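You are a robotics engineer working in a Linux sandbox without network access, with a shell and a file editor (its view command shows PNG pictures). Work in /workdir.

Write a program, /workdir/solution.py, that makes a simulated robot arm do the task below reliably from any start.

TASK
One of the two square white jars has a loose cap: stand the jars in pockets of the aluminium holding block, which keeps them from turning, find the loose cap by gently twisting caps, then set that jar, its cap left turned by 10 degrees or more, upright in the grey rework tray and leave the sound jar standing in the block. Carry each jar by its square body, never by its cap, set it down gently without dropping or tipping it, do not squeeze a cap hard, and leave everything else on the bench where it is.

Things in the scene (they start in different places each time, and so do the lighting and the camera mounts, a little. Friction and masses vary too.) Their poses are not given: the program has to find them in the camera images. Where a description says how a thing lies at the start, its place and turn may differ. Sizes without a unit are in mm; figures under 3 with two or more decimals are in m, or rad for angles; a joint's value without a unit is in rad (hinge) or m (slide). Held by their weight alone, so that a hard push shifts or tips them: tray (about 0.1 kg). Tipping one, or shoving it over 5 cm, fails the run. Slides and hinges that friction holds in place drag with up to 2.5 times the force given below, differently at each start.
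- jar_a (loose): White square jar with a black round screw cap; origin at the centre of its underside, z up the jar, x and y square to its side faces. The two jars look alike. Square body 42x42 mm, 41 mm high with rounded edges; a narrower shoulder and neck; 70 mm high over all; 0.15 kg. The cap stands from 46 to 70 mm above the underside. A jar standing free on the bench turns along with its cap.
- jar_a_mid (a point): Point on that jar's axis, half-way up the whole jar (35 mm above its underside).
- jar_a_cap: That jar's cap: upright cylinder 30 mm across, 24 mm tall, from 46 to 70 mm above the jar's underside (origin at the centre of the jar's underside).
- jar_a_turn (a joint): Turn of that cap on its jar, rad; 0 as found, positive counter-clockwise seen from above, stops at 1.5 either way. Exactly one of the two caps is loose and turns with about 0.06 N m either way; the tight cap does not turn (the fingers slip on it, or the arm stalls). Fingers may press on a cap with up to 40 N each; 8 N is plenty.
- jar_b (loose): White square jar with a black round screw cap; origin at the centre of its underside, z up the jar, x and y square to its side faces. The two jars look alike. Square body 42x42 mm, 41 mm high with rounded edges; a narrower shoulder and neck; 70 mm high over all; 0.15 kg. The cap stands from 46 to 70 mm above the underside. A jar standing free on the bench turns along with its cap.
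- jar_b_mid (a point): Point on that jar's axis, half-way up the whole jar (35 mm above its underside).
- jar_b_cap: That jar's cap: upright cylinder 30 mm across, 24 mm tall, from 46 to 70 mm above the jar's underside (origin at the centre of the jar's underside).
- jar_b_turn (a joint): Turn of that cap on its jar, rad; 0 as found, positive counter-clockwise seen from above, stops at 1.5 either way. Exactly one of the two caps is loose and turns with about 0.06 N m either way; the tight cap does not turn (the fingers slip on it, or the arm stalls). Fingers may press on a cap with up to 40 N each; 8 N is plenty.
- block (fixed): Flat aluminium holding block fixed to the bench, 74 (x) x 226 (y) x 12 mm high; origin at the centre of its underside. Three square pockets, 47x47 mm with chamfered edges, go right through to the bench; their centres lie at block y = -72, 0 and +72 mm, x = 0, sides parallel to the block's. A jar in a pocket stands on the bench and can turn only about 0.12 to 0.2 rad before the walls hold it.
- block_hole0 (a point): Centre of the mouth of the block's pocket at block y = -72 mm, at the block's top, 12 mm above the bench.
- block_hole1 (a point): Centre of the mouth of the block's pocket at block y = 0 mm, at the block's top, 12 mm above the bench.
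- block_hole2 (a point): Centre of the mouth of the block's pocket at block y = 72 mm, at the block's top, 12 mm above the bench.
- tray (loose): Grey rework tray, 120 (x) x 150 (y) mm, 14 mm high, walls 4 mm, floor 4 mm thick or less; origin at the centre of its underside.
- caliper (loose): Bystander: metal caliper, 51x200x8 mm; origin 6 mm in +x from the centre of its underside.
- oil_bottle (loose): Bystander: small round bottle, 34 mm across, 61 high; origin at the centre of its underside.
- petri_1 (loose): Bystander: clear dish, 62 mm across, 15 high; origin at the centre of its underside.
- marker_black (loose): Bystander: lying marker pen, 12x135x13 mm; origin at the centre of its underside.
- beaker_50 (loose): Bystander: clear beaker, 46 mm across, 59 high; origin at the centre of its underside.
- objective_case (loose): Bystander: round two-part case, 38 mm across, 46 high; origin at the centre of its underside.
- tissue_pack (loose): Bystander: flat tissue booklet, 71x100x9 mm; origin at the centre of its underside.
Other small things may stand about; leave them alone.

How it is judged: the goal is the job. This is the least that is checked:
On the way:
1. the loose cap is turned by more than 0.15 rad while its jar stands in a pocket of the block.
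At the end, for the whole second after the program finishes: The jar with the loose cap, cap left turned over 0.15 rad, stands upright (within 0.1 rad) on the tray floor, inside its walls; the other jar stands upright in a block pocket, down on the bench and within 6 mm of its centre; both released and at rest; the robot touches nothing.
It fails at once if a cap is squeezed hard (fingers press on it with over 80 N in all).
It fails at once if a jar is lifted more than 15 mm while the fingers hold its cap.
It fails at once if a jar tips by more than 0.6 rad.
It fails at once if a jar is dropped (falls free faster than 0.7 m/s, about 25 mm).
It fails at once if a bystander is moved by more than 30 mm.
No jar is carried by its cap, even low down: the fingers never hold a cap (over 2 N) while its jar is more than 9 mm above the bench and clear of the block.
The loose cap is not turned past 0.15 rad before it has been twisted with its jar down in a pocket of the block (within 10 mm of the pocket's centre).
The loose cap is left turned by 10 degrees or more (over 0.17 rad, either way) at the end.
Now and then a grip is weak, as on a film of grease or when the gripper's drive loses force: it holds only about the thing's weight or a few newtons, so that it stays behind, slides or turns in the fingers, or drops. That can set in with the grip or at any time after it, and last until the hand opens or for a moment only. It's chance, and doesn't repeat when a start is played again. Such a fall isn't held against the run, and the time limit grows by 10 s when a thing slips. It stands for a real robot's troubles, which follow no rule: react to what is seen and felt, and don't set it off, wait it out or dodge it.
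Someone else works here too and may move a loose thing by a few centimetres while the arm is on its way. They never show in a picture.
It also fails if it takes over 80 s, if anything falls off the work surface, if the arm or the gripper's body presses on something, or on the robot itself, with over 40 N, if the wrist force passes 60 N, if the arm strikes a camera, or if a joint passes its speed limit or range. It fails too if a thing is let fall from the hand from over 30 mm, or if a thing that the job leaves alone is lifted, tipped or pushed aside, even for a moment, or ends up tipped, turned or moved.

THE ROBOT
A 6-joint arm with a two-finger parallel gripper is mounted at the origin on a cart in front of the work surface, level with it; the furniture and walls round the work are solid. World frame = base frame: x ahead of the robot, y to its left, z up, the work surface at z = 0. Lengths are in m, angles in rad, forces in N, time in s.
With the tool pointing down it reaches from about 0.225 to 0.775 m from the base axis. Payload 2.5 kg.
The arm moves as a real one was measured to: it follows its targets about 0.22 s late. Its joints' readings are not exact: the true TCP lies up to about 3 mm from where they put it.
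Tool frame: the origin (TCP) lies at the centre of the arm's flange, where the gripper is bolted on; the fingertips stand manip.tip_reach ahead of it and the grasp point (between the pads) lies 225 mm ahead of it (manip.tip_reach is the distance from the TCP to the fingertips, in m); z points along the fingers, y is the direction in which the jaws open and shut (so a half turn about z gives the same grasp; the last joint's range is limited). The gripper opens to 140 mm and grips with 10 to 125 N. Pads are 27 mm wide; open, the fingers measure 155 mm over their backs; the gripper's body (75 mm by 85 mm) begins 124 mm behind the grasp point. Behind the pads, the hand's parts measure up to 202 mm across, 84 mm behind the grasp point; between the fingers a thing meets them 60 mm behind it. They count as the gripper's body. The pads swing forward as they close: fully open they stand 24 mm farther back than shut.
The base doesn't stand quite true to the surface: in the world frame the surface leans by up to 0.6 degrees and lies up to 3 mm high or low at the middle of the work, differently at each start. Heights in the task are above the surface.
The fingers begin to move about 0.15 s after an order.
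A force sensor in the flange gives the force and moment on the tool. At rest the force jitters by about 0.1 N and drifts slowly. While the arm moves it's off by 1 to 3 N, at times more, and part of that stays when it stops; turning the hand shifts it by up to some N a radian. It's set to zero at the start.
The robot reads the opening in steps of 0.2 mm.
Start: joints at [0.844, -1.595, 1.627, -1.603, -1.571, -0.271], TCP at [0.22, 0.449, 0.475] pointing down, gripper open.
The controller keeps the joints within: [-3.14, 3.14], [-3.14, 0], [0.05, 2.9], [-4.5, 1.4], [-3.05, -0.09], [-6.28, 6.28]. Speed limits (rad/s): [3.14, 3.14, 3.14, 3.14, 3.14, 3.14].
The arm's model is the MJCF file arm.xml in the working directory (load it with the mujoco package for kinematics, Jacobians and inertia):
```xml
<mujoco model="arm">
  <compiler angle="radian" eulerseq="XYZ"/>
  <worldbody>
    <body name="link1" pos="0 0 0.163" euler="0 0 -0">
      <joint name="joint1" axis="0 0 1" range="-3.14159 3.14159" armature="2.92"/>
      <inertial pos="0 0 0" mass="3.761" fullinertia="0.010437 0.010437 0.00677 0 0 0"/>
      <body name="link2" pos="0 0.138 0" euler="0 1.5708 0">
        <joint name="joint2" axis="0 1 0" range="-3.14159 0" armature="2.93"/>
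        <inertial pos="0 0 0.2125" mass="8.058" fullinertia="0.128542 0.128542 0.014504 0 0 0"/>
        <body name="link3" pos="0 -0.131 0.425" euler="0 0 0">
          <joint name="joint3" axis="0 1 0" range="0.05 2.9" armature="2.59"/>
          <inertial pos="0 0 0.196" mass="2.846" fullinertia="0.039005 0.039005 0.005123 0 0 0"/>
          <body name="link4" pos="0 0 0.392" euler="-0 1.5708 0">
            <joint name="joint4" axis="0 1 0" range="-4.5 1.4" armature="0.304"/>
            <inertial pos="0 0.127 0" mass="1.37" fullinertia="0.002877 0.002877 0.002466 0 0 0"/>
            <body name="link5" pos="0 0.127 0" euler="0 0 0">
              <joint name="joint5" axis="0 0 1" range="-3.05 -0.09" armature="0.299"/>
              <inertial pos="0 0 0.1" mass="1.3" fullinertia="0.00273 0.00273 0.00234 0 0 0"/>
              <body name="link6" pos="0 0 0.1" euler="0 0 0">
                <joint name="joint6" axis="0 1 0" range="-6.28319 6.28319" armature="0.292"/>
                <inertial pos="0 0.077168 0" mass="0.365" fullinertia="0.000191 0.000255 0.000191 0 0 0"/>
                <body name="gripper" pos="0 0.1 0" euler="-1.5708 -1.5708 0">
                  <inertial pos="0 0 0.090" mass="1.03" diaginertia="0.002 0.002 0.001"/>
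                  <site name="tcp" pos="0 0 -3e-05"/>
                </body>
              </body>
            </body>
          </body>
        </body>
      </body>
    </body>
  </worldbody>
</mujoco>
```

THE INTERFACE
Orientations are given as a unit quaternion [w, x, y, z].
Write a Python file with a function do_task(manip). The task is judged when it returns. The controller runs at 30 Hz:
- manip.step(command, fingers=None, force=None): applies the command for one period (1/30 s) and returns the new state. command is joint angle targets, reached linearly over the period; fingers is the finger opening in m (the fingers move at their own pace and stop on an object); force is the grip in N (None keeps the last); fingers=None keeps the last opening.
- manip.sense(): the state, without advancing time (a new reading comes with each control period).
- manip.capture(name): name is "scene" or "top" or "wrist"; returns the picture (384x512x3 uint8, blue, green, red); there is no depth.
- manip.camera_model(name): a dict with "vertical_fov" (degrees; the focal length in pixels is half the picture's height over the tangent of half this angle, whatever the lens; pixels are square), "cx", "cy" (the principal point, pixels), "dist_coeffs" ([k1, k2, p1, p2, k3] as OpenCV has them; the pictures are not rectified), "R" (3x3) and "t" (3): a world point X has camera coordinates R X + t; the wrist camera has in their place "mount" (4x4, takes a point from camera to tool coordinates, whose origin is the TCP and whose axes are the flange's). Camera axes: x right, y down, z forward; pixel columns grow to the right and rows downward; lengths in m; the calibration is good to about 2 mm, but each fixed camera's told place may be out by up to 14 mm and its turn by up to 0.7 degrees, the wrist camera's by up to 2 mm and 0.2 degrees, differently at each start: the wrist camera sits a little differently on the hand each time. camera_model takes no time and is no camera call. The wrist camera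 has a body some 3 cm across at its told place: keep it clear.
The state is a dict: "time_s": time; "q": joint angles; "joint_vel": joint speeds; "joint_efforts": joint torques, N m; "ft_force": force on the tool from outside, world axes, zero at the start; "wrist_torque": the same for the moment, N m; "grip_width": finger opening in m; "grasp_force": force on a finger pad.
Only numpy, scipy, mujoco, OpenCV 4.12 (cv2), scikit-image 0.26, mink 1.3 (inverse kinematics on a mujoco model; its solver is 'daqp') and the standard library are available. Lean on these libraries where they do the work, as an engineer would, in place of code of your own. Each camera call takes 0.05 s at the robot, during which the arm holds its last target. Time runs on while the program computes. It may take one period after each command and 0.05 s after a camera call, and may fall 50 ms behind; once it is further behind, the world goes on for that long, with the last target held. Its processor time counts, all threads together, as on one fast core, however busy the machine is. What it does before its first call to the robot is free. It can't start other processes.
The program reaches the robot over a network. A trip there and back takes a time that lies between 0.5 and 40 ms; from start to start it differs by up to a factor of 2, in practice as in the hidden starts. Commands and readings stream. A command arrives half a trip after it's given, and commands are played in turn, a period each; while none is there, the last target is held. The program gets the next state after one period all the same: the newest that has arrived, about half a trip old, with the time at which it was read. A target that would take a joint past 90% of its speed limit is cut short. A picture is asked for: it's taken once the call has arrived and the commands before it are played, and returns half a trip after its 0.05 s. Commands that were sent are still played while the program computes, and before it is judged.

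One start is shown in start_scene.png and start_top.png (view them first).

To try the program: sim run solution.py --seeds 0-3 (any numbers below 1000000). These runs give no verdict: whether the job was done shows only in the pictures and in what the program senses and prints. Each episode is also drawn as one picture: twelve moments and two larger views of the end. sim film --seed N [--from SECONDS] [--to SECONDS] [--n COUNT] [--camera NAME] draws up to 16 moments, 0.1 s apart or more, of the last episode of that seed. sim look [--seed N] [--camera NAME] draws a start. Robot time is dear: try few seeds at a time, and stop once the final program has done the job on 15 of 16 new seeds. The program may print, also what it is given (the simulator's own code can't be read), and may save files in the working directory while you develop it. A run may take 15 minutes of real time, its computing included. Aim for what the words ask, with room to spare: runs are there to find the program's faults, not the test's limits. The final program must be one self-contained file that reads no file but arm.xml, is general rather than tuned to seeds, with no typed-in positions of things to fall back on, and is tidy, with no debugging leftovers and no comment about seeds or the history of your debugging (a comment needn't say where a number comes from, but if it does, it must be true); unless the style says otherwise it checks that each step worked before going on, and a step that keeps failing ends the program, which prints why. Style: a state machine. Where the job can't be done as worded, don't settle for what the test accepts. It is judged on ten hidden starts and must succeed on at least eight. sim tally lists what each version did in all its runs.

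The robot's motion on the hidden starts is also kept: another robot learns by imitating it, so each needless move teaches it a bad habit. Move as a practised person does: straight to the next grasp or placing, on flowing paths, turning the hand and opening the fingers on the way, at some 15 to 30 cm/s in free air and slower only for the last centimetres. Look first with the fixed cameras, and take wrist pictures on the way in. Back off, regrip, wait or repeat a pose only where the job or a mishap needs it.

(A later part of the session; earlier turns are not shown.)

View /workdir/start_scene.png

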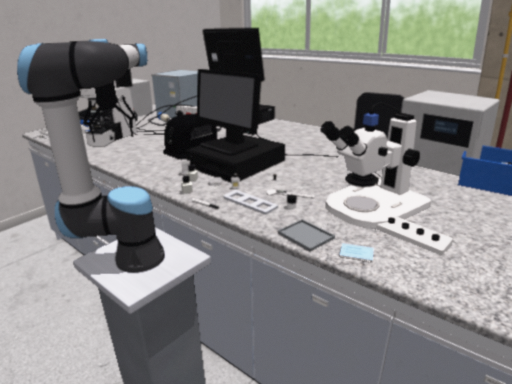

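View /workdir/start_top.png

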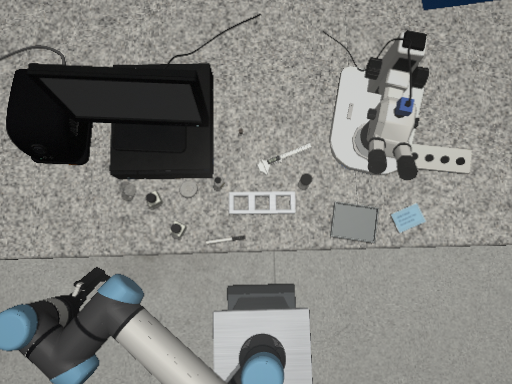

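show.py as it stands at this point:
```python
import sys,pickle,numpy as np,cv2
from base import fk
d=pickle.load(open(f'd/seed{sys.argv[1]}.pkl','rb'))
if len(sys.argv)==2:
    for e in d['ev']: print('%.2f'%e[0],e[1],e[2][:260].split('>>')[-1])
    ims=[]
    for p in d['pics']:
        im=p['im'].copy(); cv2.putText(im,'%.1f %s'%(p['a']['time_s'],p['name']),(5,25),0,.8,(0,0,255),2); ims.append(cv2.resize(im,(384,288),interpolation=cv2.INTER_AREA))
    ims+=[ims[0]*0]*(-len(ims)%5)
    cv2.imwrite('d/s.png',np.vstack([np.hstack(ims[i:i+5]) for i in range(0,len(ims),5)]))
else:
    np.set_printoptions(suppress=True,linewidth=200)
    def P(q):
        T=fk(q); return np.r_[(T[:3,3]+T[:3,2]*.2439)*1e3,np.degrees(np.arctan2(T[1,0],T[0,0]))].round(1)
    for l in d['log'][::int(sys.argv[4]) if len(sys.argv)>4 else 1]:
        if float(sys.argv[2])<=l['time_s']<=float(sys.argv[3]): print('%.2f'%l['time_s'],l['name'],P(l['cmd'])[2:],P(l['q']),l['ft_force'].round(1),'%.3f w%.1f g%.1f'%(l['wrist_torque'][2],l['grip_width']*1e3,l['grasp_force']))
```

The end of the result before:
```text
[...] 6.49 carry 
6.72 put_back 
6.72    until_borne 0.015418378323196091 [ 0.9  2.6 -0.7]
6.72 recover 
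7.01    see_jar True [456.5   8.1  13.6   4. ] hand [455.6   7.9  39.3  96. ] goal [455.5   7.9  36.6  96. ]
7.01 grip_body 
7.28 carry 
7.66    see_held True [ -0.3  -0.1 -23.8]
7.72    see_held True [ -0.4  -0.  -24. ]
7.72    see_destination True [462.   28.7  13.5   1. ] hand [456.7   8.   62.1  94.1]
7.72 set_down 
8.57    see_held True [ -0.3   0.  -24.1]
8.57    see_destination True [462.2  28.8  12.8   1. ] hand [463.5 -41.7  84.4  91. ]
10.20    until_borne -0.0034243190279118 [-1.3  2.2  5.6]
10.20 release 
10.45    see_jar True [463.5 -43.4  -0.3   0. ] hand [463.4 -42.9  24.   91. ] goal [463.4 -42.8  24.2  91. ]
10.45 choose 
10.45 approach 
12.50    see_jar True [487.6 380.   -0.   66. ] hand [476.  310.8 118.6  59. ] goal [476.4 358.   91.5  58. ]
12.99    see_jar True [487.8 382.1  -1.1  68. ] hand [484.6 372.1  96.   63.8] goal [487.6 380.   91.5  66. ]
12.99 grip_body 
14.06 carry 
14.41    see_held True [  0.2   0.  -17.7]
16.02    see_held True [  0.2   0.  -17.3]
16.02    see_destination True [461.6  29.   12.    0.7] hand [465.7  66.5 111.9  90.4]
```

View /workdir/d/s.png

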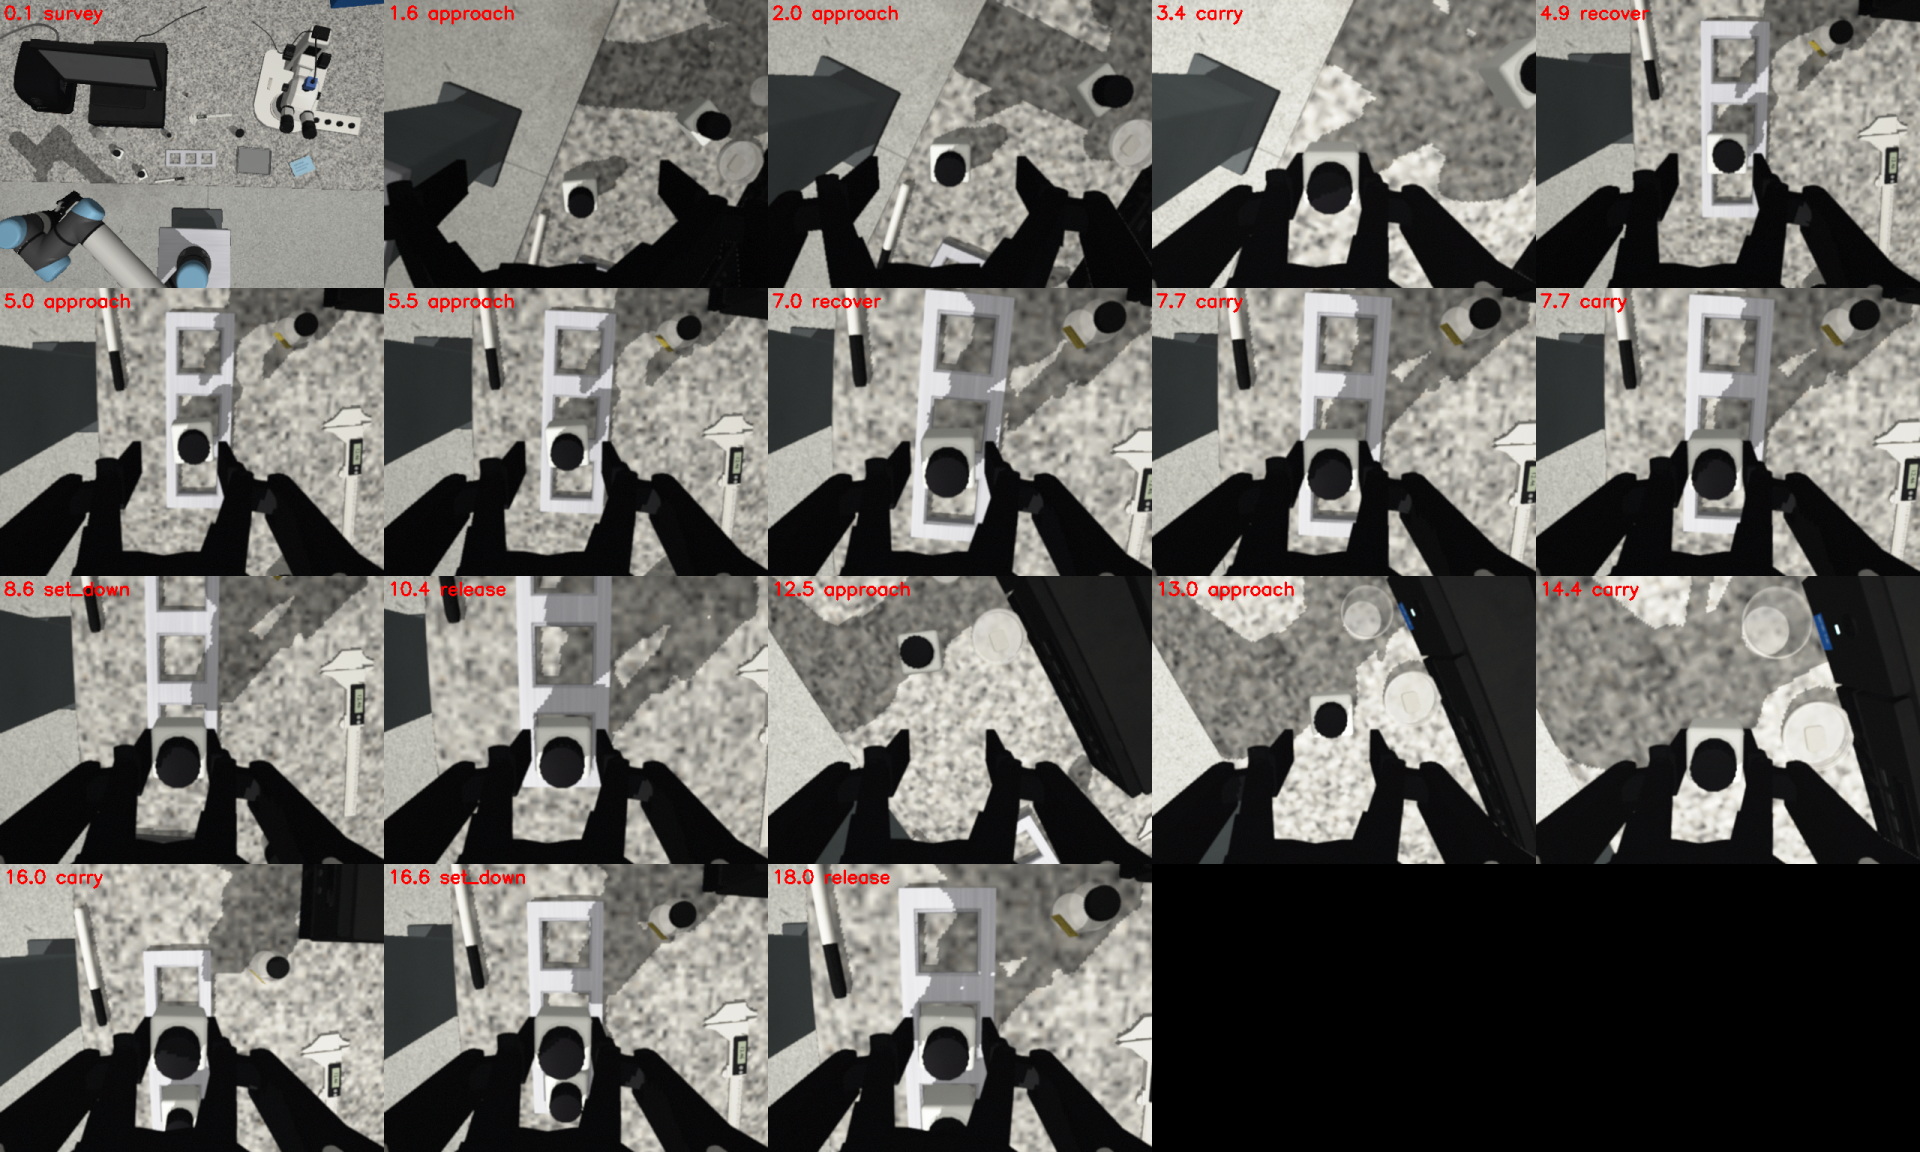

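```bash
cd /workdir; python show.py 117 18.6 21 4; python - <<'E'
import pickle,cv2,numpy as np
cv2.imwrite('/workdir/d/s.png',np.hstack([[p for p in pickle.load(open(f'/workdir/d/seed{s}.pkl','rb'))['pics'] if p['name']=='search'][0]['im'] for s in (118,119)]))
E
sim film --seed 4 --from 21.5 --to 25 --n 4 --camera top; sim film --seed 4 --from 21.5 --to 25 --n 4 --camera scene
```

View /workdir/d/s.png

```text
18.60 grip_cap [52.4 90.9] [462.5  28.4  44.9  90.9] [0.4 1.9 0.1] 0.020 w60.0 g0.0
18.73 grip_cap [52.4 90.9] [462.4  28.4  49.9  90.9] [ 1.1  1.5 -0.4] 0.013 w60.0 g0.0
18.87 grip_cap [52.4 90.9] [462.3  28.4  51.6  90.9] [ 1.1  2.  -0.5] 0.017 w33.5 g0.0
19.00 twist [51.6 91.4] [462.1  28.5  52.1  90.9] [ 1.4  1.9 -2.3] 0.005 w28.6 g18.3
19.13 twist [51.2 93.4] [462.2  28.5  51.9  91.3] [ 1.   1.9 -0.5] 0.011 w30.4 g0.0
19.27 twist [51.  96.6] [462.2  28.5  51.4  92.6] [ 1.1  1.9 -0.6] 0.005 w30.4 g0.0
19.40 twist [ 50.8 100.9] [462.2  28.5  51.1  95.1] [0.4 2.  0. ] 0.010 w30.4 g0.1
19.53 twist [ 50.6 105.8] [462.2  28.5  50.9  98.6] [1.1 2.2 0. ] 0.021 w30.4 g0.2
19.67 twist [ 50.4 111. ] [462.2  28.5  50.7 103. ] [0.7 2.3 0.1] 0.019 w30.4 g0.2
19.80 twist [ 50.3 116.4] [462.2  28.5  50.5 108. ] [0.7 3.3 0.3] 0.026 w30.4 g0.1
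19.93 twist [ 50.1 121.5] [462.2  28.5  50.3 113.2] [0.6 3.4 0.6] 0.027 w30.4 g0.1
20.07 twist [ 49.9 126.1] [462.2  28.5  50.2 118.3] [ 0.4  4.3 -0.1] 0.029 w30.4 g0.2
20.20 twist [ 49.7 129.9] [462.2  28.5  50.  123.1] [0.9 4.3 0.8] 0.037 w30.4 g0.2
20.33 twist [ 49.6 132.6] [462.2  28.5  49.8 127.3] [0.8 5.  0.3] 0.045 w30.4 g0.2
20.47 twist [ 49.4 133.8] [462.1  28.5  49.6 130.6] [ 0.5  5.3 -0.2] 0.030 w30.4 g0.3
20.60 twist [ 49.4 133.9] [462.1  28.4  49.5 132.6] [-0.3  4.6  0.4] 0.035 w30.4 g0.3
20.73 twist [ 49.4 133.9] [462.1  28.4  49.4 133.4] [-0.1  4.9  0.8] 0.027 w30.4 g0.3
20.87 twist [ 49.4 133.9] [462.1  28.4  49.4 133.7] [-0.1  4.8  0.7] 0.020 w30.4 g0.4
21.00 twist [ 49.4 133.9] [462.1  28.4  49.4 133.8] [-0.3  4.8  1. ] 0.028 w30.4 g0.4
picture: /workdir/pics/part_0_4.png
picture: /workdir/pics/part_1_4.png
```

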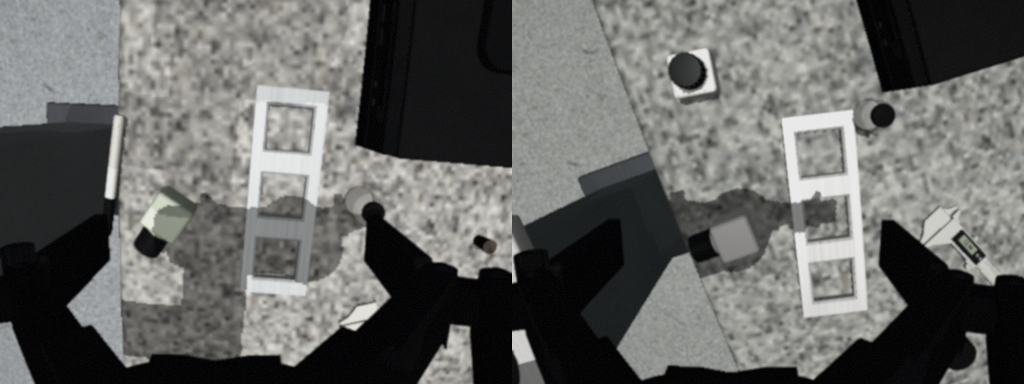

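View /workdir/pics/part_0_4.png

```bash
cd /workdir; sed -n '/^# -* motion/,$p' solution.py; awk 'length>120' solution.py; python -m pyflakes solution.py 2>&1 | head
```

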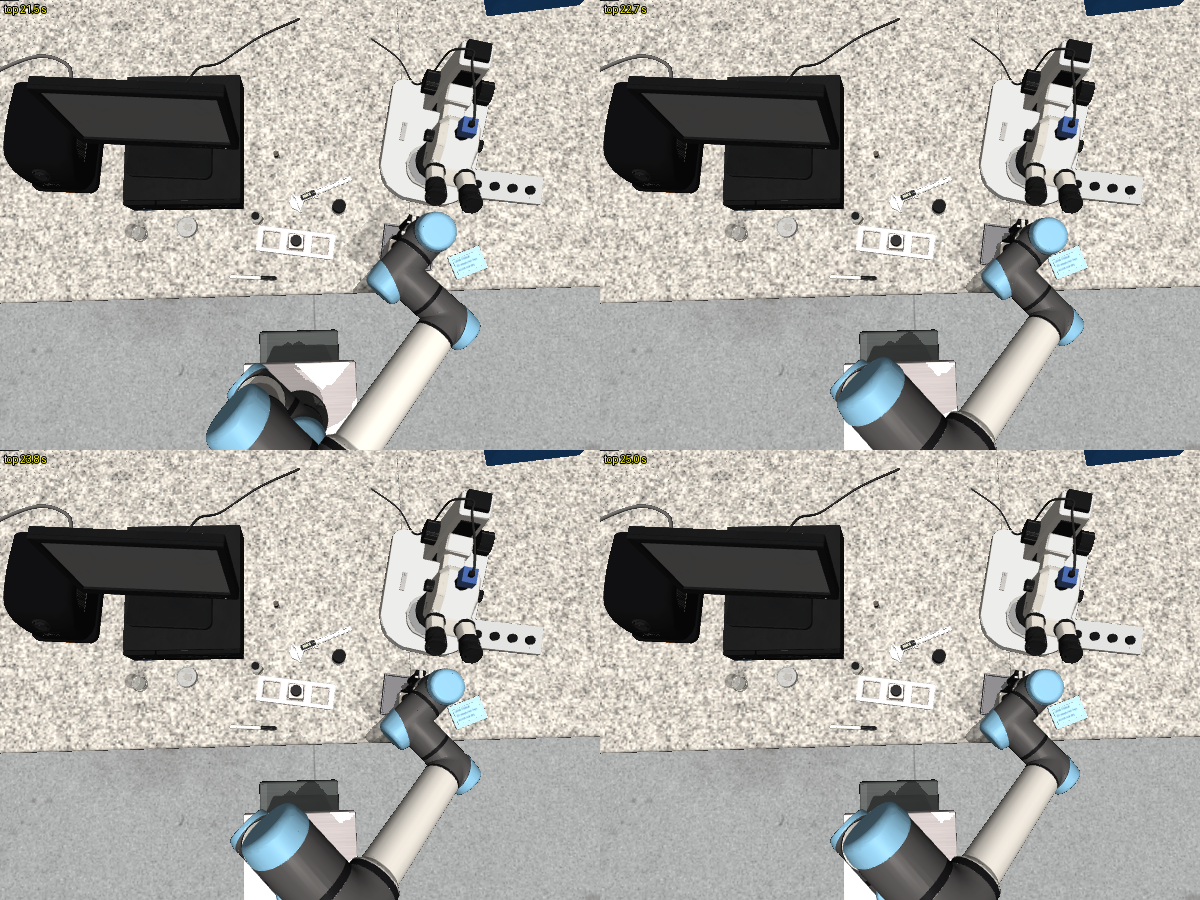

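```text
# ---------------------------------------------------------------- motion

def move_time(distance, turn=0.0):
    return 0.3 + max(abs(distance) / SPEED, abs(turn) / TURN_SPEED)


class Arm:
    """Moves the hand, pointing down, along a sum of smooth strokes, which may overlap."""

    def __init__(self, manip):
        model = mujoco.MjModel.from_xml_path("arm.xml")
        self.commanded, self.measured = mink.Configuration(model), mink.Configuration(model)
        self.task = mink.FrameTask("tcp", "site", position_cost=1.0, orientation_cost=1.0)
        self.manip = manip
        self.state = manip.sense()
        self.commanded.update(self.state["q"])
        self.history = deque([self.state], maxlen=30)
        self.opening = self.grip = None
        self.camera_shift = np.zeros(3)     # correction to the wrist camera's told place, in the hand's frame
        self.clock = 0.0
        self.halt()

    def tool(self, q):
        self.measured.update(q)
        return self.measured.get_transform_frame_to_world("tcp", "site").as_matrix()

    def hand(self, tool):
        yaw = CAMERA_LEFT + wrap(np.arctan2(tool[1, 0], tool[0, 0]) - CAMERA_LEFT, 2 * np.pi)
        return np.r_[tool[:3, 3] + tool[:3, 2] * self.manip.tip_reach, yaw]

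    @property
    def pose(self):
        """Where the hand is now; `goal` is where it will be after all strokes."""
        return self.hand(self.tool(self.state["q"]))

    @property
    def time_left(self):
        return max([start + duration - self.clock for start, duration, _ in self.strokes], default=0.0)

    @property
    def width(self):
        return self.state["grip_width"]

    def felt(self, key, samples):
        """Mean of the latest readings of one entry of the state."""
        return np.mean([state[key] for state in list(self.history)[-samples:]], axis=0)

    def force(self, samples):
        return self.felt("ft_force", samples)

    def halt(self):
        """Drops all strokes and holds the hand where it is."""
        self.goal, self.strokes = self.pose, []

    def stroke(self, duration, delay=0.0, xy=None, z=None, yaw=None):
        """Adds a stroke that takes the given parts of the goal to new values."""
        goal = self.goal.copy()
        for part, value in ((slice(0, 2), xy), (2, z), (3, yaw)):
            if value is not None:
                goal[part] = value
        self.strokes.append((self.clock + delay, duration, goal - self.goal))
        self.goal = goal

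    def aim(self, target):
        """Bends the path over to a target's place and turn."""
        needed = move_time(gap(target, self.goal), target[3] - self.goal[3])
        self.stroke(needed, xy=target[:2], yaw=target[3])

    def rise(self, z):
        """Starts up to a height; returns the delay after which the hand may set off sideways."""
        if z <= self.goal[2]:
            return 0.0
        duration = move_time(z - self.goal[2])
        self.stroke(duration, z=z)
        return 0.55 * duration

    def travel(self, target, delay):
        """Sets off towards a target's place and turn; returns the time until it is commanded there."""
        duration = move_time(gap(target, self.goal), target[3] - self.goal[3])
        self.stroke(duration, delay, xy=target[:2])
        self.stroke(0.85 * duration, delay, yaw=target[3])
        return delay + duration

    def fingers(self, opening, grip=None):
        self.opening, self.grip = opening, grip

    def step(self):
        self.clock += PERIOD
        self.strokes = [s for s in self.strokes if s[0] + s[1] > self.clock]
        pose = self.goal.copy()
        for start, duration, change in self.strokes:
            done = max(0.0, (self.clock - start) / duration)
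            pose -= change * (1 - done * done * (3 - 2 * done))
        tool = np.eye(4)
        tool[:3, :3] = rot(pose[3]) @ np.diag([1, -1, -1])
        tool[:3, 3] = pose[:3] + [0, 0, self.manip.tip_reach]
        self.task.set_target(mink.SE3.from_matrix(tool))
        for _ in range(2):
            self.commanded.integrate_inplace(mink.solve_ik(self.commanded, [self.task], 1.0, "daqp", 1e-9), 1.0)
        self.state = self.manip.step(self.commanded.q, fingers=self.opening, force=self.grip)
        self.history.append(self.state)

    def run(self, until, patience=1.0):
        """Steps until a condition holds; False if it still fails `patience` s after the last stroke."""
        for _ in range(int((self.time_left + patience) / PERIOD)):
            if until():
                return True
            self.step()
        return bool(until())

    def look(self):
        """A wrist view, and the hand's pose when it was taken."""
        image = self.manip.capture("wrist")
        self.state = self.manip.sense()
        tool = self.tool(self.state["q"] - self.state["joint_vel"] * PICTURE_AGE)
        model = self.manip.camera_model("wrist")
        hand, camera = self.hand(tool), tool @ model["mount"]
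        camera[:3, 3] += rot(hand[3]) @ self.camera_shift
        return View(image, model, camera), hand

    def overview(self):
        image = self.manip.capture("top")
        model = self.manip.camera_model("top")
        pose = np.eye(4)
        pose[:3, :3], pose[:3, 3] = np.transpose(model["R"]), -np.transpose(model["R"]) @ model["t"]
        return View(image, model, pose)


# ---------------------------------------------------------------- the job

@dataclass(eq=False)
class Jar:
    pose: np.ndarray
    pocket: int                 # index of the pocket that is meant for it
    delivered: bool = False     # it stands in its pocket or, once its cap is found loose, in the tray
    cap: str = "untested"       # or "tight" or "loose"
    twisted: float = 0.0        # how far the hand has turned with a firm hold on the cap


class Job:
    """State machine: each state is a method that checks its own work and returns the next state."""

    def __init__(self, manip):
        self.arm = Arm(manip)
        self.tries = Counter()
        self.top = self.block = self.tray = None
        self.block_measured = False
        self.bench = 0.0        # height of the bench at the block: first seen, then felt
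        self.jars, self.jar = [], None
        self.held = None        # the held jar's underside centre in the hand's frame
        self.pinch = 0.0        # pad force on the held jar once it is lifted
        self.unloaded = None    # upward force and torque read just before a cap is gripped

    def run(self):
        state = self.survey
        while state:
            state = state()

    def retry(self, trouble, state):
        """Goes to a state that mends the trouble, unless that trouble keeps coming back."""
        self.tries[trouble] += 1
        if self.tries[trouble] >= MAX_TRIES:
            raise Failure(f"{trouble}, {MAX_TRIES} times")
        print(f"{self.arm.state['time_s']:.1f} s: {trouble}")
        return state

    # What is known about the scene.

    def other_jars(self):
        return [jar.pose for jar in self.jars if jar is not self.jar]

    def pocket(self, jar):
        """Pose of the bench at the centre of a jar's pocket."""
        return np.r_[place(self.block, [0, POCKET_YS[jar.pocket], 0])[:2], self.bench, self.block[3]]

    def pocket_yaw(self):
        """Hand yaw that is square to the block, with the jaws across the row of pockets."""
        return CAMERA_LEFT + wrap(self.block[3], np.pi / 2)

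    def destination(self):
        if self.jar.cap == "loose":
            return np.r_[place(self.tray, TRAY_SPOT)[:2], self.bench + TRAY_FLOOR, self.tray[3]]
        return self.pocket(self.jar)

    def hand_at_destination(self):
        """Pose of the hand that stands the held jar at its destination."""
        spot = self.destination()
        yaw = CAMERA_LEFT + wrap(spot[3], np.pi / 2)
        return np.r_[spot[:3] - rot(yaw) @ self.held, yaw]

    def grip_yaw(self):
        """Hand yaw square to the jar: the one nearest the placing yaw, unless things are in the way."""
        placing = self.pocket_yaw()
        turn = wrap(self.jar.pose[3] - placing, np.pi / 2)

        def cost(yaw):
            fingers = place(np.r_[self.jar.pose[:3], yaw], [[0, 0.04, 0], [0, -0.04, 0]])
            near = min(gap(finger, other) for finger in fingers for other in self.other_jars())
            crowding = clutter(self.top, np.r_[self.jar.pose[:3], yaw]) + 20 * max(0, 0.06 - near)
            return crowding + 0.15 * abs(yaw - placing)

        return min(placing + turn, placing + turn - np.copysign(np.pi / 2, turn), key=cost)

    def see_jar(self, radius):
        """Updates the current jar's pose from a wrist picture; False if it is not seen."""
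        view, _ = self.arm.look()
        guess = np.r_[self.jar.pose[:2], self.bench]
        base = jar_from_wrist(view, guess, radius, self.other_jars(), lowest=self.bench - 0.005)
        if base is not None:
            self.jar.pose = np.r_[base, body_yaw(view, base)]
        return base is not None

    def see_held(self, view, hand):
        """Updates where the jar sits in the hand; False if it is not there."""
        base = jar_from_wrist(view, place(hand, self.held), 0.015)
        if base is not None:
            self.held = (base - hand[:3]) @ rot(hand[3])
        return base is not None

    def see_destination(self, view, hand):
        """Updates the pose of the tray or the block from a wrist picture; False if it is not seen."""
        view.hide_hand(hand)
        if self.jar.cap == "loose":
            pose, score = face_from_wrist(view, tray_face, self.tray, 0.06, 0.2)
            if score > 0.25 and gap(pose, self.tray) > 0.007:
                self.tray = pose
            return score > 0.25
        pose = self.block
        if not self.block_measured:
            pose, _ = face_from_wrist(view, block_face, pose, 0.045, 0.07)
        pose = fit_block(view, pose)
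        if pose is None:
            return False
        if not self.block_measured:
            # The block is fixed, so its shift is the top camera's error, which the other things share.
            for rough in [self.tray] + self.other_jars():
                rough[:3] += pose[:3] - self.block[:3]
            self.bench = pose[2] - BLOCK_TOP + SEEN_TO_FELT
        self.block, self.block_measured = pose, True
        return True

    def delivered(self):
        """Notes and tells whether the current jar was last seen standing at its destination."""
        jar, spot = self.jar, self.destination()
        if jar.cap == "loose":
            inside = tray_face(*((jar.pose[:3] - self.tray[:3]) @ rot(self.tray[3]))[:2]) < -JAR_WIDTH / 2
            jar.delivered = inside and jar.pose[2] < spot[2] + 0.008
        else:
            jar.delivered = self.block_measured and gap(jar.pose, spot) < 0.005 and jar.pose[2] < spot[2] + 0.006
        return jar.delivered

    def steer(self):
        """Aims the hand at the jar; True if it was so nearly on course that it may go on down."""
        arm, jar = self.arm, self.jar
        turn = wrap(jar.pose[3] - arm.goal[3], np.pi / 2)
        on_course = gap(jar.pose, arm.goal) < 0.007 and abs(turn) < 0.25
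        if on_course or arm.goal[2] > jar.pose[2] + HOVER_Z - 0.012:
            arm.aim(np.r_[jar.pose[:3], arm.goal[3] + turn])
        return on_course

    def holds(self, width):
        return abs(self.arm.width - width) < 0.003

    def carry_until(self, condition):
        """Moves on with the jar, and grips harder if it is felt to slide; False if it has fallen."""
        arm = self.arm

        def over():
            if arm.state["grasp_force"] < self.pinch - 0.5:
                arm.fingers(SHUT_ON_BODY, FIRM_FORCE)
            return condition() or not self.holds(JAR_WIDTH)

        arm.run(over)
        return self.holds(JAR_WIDTH)

    def close_on(self, width, opening, force):
        """Closes the fingers; True if they come to rest pressing on a thing of this width."""
        self.arm.fingers(opening, force)
        return self.arm.run(lambda: self.holds(width) and self.arm.state["grasp_force"] > 0.6 * force, 0.9)

    def open_fingers(self, clear):
        self.arm.fingers(OPEN)
        if not self.arm.run(lambda: self.arm.width > clear):
            raise Failure("the fingers do not open")

    def lower_fingers(self, z, delay=0.0):
        """Lowers the open hand round a jar; False if it bumps into something."""
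        arm = self.arm
        arm.stroke(0.3 + abs(arm.goal[2] - z) / 0.2, delay, z=z)

        def bumped():
            return np.linalg.norm(arm.force(1)) > BUMP_FORCE

        arm.run(lambda: bumped() or np.all(np.abs(arm.pose - arm.goal) < [0.002, 0.002, 0.009, 0.08]))
        if bumped():
            arm.halt()
        return not bumped()

    def until_borne(self):
        """Follows the strokes down until the jar's weight is borne, and stops there."""
        arm = self.arm
        rest = arm.force(12)[2]

        def borne():
            return arm.force(1)[2] - rest > 2 * TOUCH_FORCE or arm.force(4)[2] - rest > TOUCH_FORCE

        arm.run(lambda: borne() or not self.holds(JAR_WIDTH), 0.3)
        arm.halt()

    # The states.

    def survey(self):
        """Finds the jars, the block and the tray with the top camera."""
        self.top = self.arm.overview()
        poses = jars_from_above(self.top)[:2]
        self.block, block_score = face_from_above(self.top, block_face, BLOCK_TOP, 0.003)
        self.tray, tray_score = face_from_above(self.top, tray_face, TRAY_FLOOR, 0.005)
        if len(poses) < 2 or block_score < 0.17 or tray_score < 0.4:
            return self.retry("the jars, the block and the tray are not all in sight", self.survey)
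        poses.sort(key=lambda pose: gap(pose, self.arm.pose))
        far = max((0, 2), key=lambda i: gap(place(self.block, [0, POCKET_YS[i], 0]), poses[1]))
        self.jars = [Jar(poses[0], far), Jar(poses[1], 1)]
        return self.choose

    def choose(self):
        """Both jars into the block, then the caps, the nearest first, until one turns."""
        waiting = [jar for jar in self.jars if not jar.delivered]
        untested = [jar for jar in self.jars if jar.cap == "untested"]
        if waiting:
            self.jar = waiting[0]
            return self.approach
        if self.jar.cap == "loose":
            return self.withdraw
        if not untested:
            for jar in self.jars:
                jar.cap = "untested"
            return self.retry("neither cap turns", self.choose)
        self.jar = min(untested, key=lambda jar: gap(jar.pose, self.arm.pose))
        return self.grip_cap

    def approach(self):
        """Brings the open hand over the jar, steering by wrist pictures."""
        arm, jar = self.arm, self.jar
        delay = arm.rise(jar.pose[2] + (TRAVEL_Z if gap(jar.pose, arm.goal) > 0.06 else HOVER_Z))
        arrival = arm.travel(np.r_[jar.pose[:3], self.grip_yaw()], delay)
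        sinking = 0.5 + abs(arm.goal[2] - jar.pose[2] - HOVER_Z) / 0.17
        arm.stroke(sinking, max(0, arrival + 0.2 - sinking), z=jar.pose[2] + HOVER_Z)
        arm.run(lambda: gap(arm.pose, arm.goal) < 0.06 and arm.pose[2] > jar.pose[2] + HOVER_Z - 0.015)
        if self.see_jar(0.08):
            self.steer()
        arm.fingers(OPEN)
        for _ in range(3):
            arm.run(lambda: arm.time_left < 0.15 and gap(arm.pose, arm.goal) < 0.015)
            if not self.see_jar(0.08):
                break
            if self.steer():
                return self.grip_body
        return self.retry("the jar is not where it was seen", self.search)

    def search(self):
        """Looks for a mislaid jar from higher up, and then from further back."""
        arm = self.arm
        arm.fingers(0.14)
        if arm.goal[2] < SEARCH_Z - 0.01:
            arm.rise(SEARCH_Z)
        else:
            arm.aim(arm.goal * [0.87, 0.87, 1, 1])
        arm.run(lambda: np.linalg.norm(arm.pose[:3] - arm.goal[:3]) < 0.01)
        if self.see_jar(0.2):
            return self.choose if self.delivered() else self.approach
        return self.retry("no upright jar is in sight", self.search)

    def grip_body(self):
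        """Lowers the fingers past the cap and grips the square body."""
        arm, jar = self.arm, self.jar
        if not self.lower_fingers(jar.pose[2] + BODY_GRIP_Z):
            return self.retry("the fingers bumped into something", self.approach)
        if not self.close_on(JAR_WIDTH, SHUT_ON_BODY, BODY_FORCE):
            self.open_fingers(OPEN - 0.005)
            return self.retry("the grip on the body failed", self.approach)
        self.held = (jar.pose[:3] - arm.pose[:3]) @ rot(arm.pose[3]) * [1, 0, 1]
        return self.carry

    def carry(self):
        """Lifts the jar, sees that it comes along, and takes it over its destination."""
        arm, jar = self.arm, self.jar
        start, gripped = arm.pose, self.held
        arm.travel(self.hand_at_destination(), arm.rise(start[2] + CARRY_Z))

        def weak():
            return arm.state["grasp_force"] < 0.8 * BODY_FORCE

        arm.run(lambda: arm.pose[2] > start[2] + 0.008 or (arm.pose[2] > start[2] + 0.002 and weak()))
        if not weak():
            self.see_held(*arm.look())
        if weak() or self.held[2] < gripped[2] - 0.005:
            arm.halt()
            arm.aim(start)
            return self.retry("the jar slipped as it was lifted", self.put_back)
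        self.pinch = arm.state["grasp_force"]
        # The jaws centre the jar, so any offset seen along them is the camera's own.
        arm.camera_shift[1] -= self.held[1]
        self.held[1] = 0.0
        for near in (0.05, 0.02, 0.005):
            if not self.carry_until(lambda: gap(arm.pose, arm.goal) < near):
                return self.retry("the jar fell", self.recover)
            view, hand = arm.look()
            self.see_held(view, hand)
            if self.see_destination(view, hand):
                arm.aim(self.hand_at_destination())
                return self.set_down
        raise Failure("the place for the jar is not in sight")

    def set_down(self):
        """Lowers the jar into its pocket or the tray, with a last look on the way."""
        arm = self.arm
        self.carry_until(lambda: arm.time_left < 0.3)
        for _ in range(3):
            above = self.hand_at_destination()[2] + 0.022
            arm.stroke(move_time(2 * (above - arm.goal[2])) - 0.15, z=above)
            if not self.carry_until(lambda: arm.time_left < 0.2):
                return self.retry("the jar fell", self.recover)
            view, hand = arm.look()
            self.see_held(view, hand)
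            self.see_destination(view, hand)
            target = self.hand_at_destination()
            on_course = gap(target, arm.goal) < (0.012 if self.jar.cap == "loose" else 0.003)
            arm.aim(target)
            if on_course:
                break
        self.carry_until(lambda: arm.time_left < 0.25)
        # A jar gripped harder would not give way in the fingers if it met a rim, so it sinks more slowly.
        arm.stroke(0.55 if arm.grip == BODY_FORCE else 1.1, z=target[2] + 0.004)
        arm.stroke(2.2, max(0, arm.time_left - 0.55), z=target[2] - 0.007)
        self.pinch = 0.0
        self.until_borne()
        if not self.holds(JAR_WIDTH):
            return self.retry("the jar fell", self.recover)
        early = arm.pose[2] - target[2]
        if abs(early) < 0.004:
            self.bench += early
        elif early > 0:
            self.see_held(*arm.look())
            if arm.pose[2] > self.hand_at_destination()[2] + 0.007:
                arm.rise(self.hand_at_destination()[2] + 0.022)
                return self.retry("the jar caught on an edge", self.set_down)
        return self.release

    def release(self):
        """Lets go, and sees that the jar stands where it should."""
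        self.jar.pose = self.destination()
        self.open_fingers(JAR_WIDTH + 0.004)
        if self.see_jar(0.03) and self.delivered():
            self.tries.clear()
            return self.choose
        return self.retry("the jar does not stand in its place", self.recover)

    def put_back(self):
        """Stands a slipping jar back where it came from."""
        arm, jar = self.arm, self.jar
        arm.stroke(0.4, z=jar.pose[2] - self.held[2])
        arm.run(lambda: arm.time_left < 0.1 or not self.holds(JAR_WIDTH))
        self.until_borne()
        return self.recover

    def recover(self):
        """Finds a jar that is out of the hand, and takes the job up from where it stands."""
        arm, jar = self.arm, self.jar
        arm.halt()
        jar.pose = np.r_[arm.pose[:2], jar.pose[2], arm.pose[3]]
        self.open_fingers(OPEN - 0.005)
        if not self.see_jar(0.1):
            return self.search
        if self.delivered():
            return self.choose
        return self.grip_body if self.steer() else self.approach

    def grip_cap(self):
        """Takes the cap of a jar that stands in its pocket."""
        arm, jar = self.arm, self.jar
        target = np.r_[jar.pose[:2], self.pocket(jar)[2] + CAP_GRIP_Z, self.pocket_yaw()]
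        delay = 0.0
        if gap(target, arm.goal) > 0.01:
            delay = arm.travel(target, arm.rise(self.pocket(jar)[2] + HOVER_Z - 0.01)) - 0.25
        else:
            arm.aim(target)
        if not self.lower_fingers(target[2], delay):
            raise Failure("the fingers bumped into something on the way to a cap")
        self.unloaded = arm.force(6)[2], arm.felt("wrist_torque", 4)[2]
        if not self.close_on(2 * CAP_RADIUS, SHUT_ON_CAP, CAP_FORCE):
            self.open_fingers(JAR_WIDTH)
            return self.retry("the grip on the cap failed", self.grip_cap)
        return self.twist

    def twist(self):
        """Twists the cap anticlockwise, and stops at once if it resists.

        Fingers that slide round a cap also meet little torque. They cannot keep up a light downward
        press, though, so only the turning done under that press counts.
        """
        arm, jar = self.arm, self.jar
        start = before = arm.pose
        free_force, free_torque = self.unloaded
        arm.stroke(0.15, z=start[2] - 0.0004)
        arm.stroke(1.6, yaw=start[3] + TWIST)
        for _ in range(round(2.5 / PERIOD)):
            arm.step()
            now, press = arm.pose, arm.force(2)[2] - free_force
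            arm.stroke(PERIOD, z=max(start[2] - 0.003, arm.goal[2] - 5e-6 * (CAP_PRESS - press)))
            if press > CAP_PRESS / 2:
                jar.twisted += now[3] - before[3]
            before = now
            turn = now[3] - start[3]
            if free_torque - arm.state["wrist_torque"][2] > TIGHT_TORQUE + TORQUE_DRIFT * turn:
                arm.halt()
                jar.cap = "tight"
                break
            if turn > TWIST - 0.08:
                break
        if jar.twisted > LOOSE_TURN:
            jar.cap, jar.delivered = "loose", False
        self.open_fingers(2 * CAP_RADIUS + 0.004)
        if jar.cap == "untested":
            return self.retry("the fingers slid on the cap", self.grip_cap)
        print(f"{arm.state['time_s']:.1f} s: the cap in pocket {jar.pocket} is {jar.cap}")
        if jar.cap == "tight":
            return self.choose
        return self.square_up

    def square_up(self):
        """Turns the open hand back square to the body, which may have turned a little with its cap."""
        arm = self.arm
        arm.aim(np.r_[self.jar.pose[:3], self.pocket_yaw() + POCKET_PLAY / 4])
        self.open_fingers(OPEN - 0.003)
        if not (self.see_jar(0.01) and self.steer()):
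            return self.retry("the jar is not square in its pocket", self.approach)
        arm.run(lambda: arm.time_left < 0.4)
        return self.grip_body

    def withdraw(self):
        """Lifts the hand clear of the jar."""
        arm = self.arm
        arm.rise(self.jar.pose[2] + HOVER_Z + 0.01)
        arm.run(lambda: arm.time_left == 0, 0.1)
        print("done: the jar with the loose cap is in the tray, and the sound one is in the block")
        return None


def do_task(manip):
    cv2.setNumThreads(1)
    try:
        Job(manip).run()
    except Failure as failure:
        print(f"stopped: {failure}")
solution.py:770:14: local variable 'jar' is assigned to but never used
```

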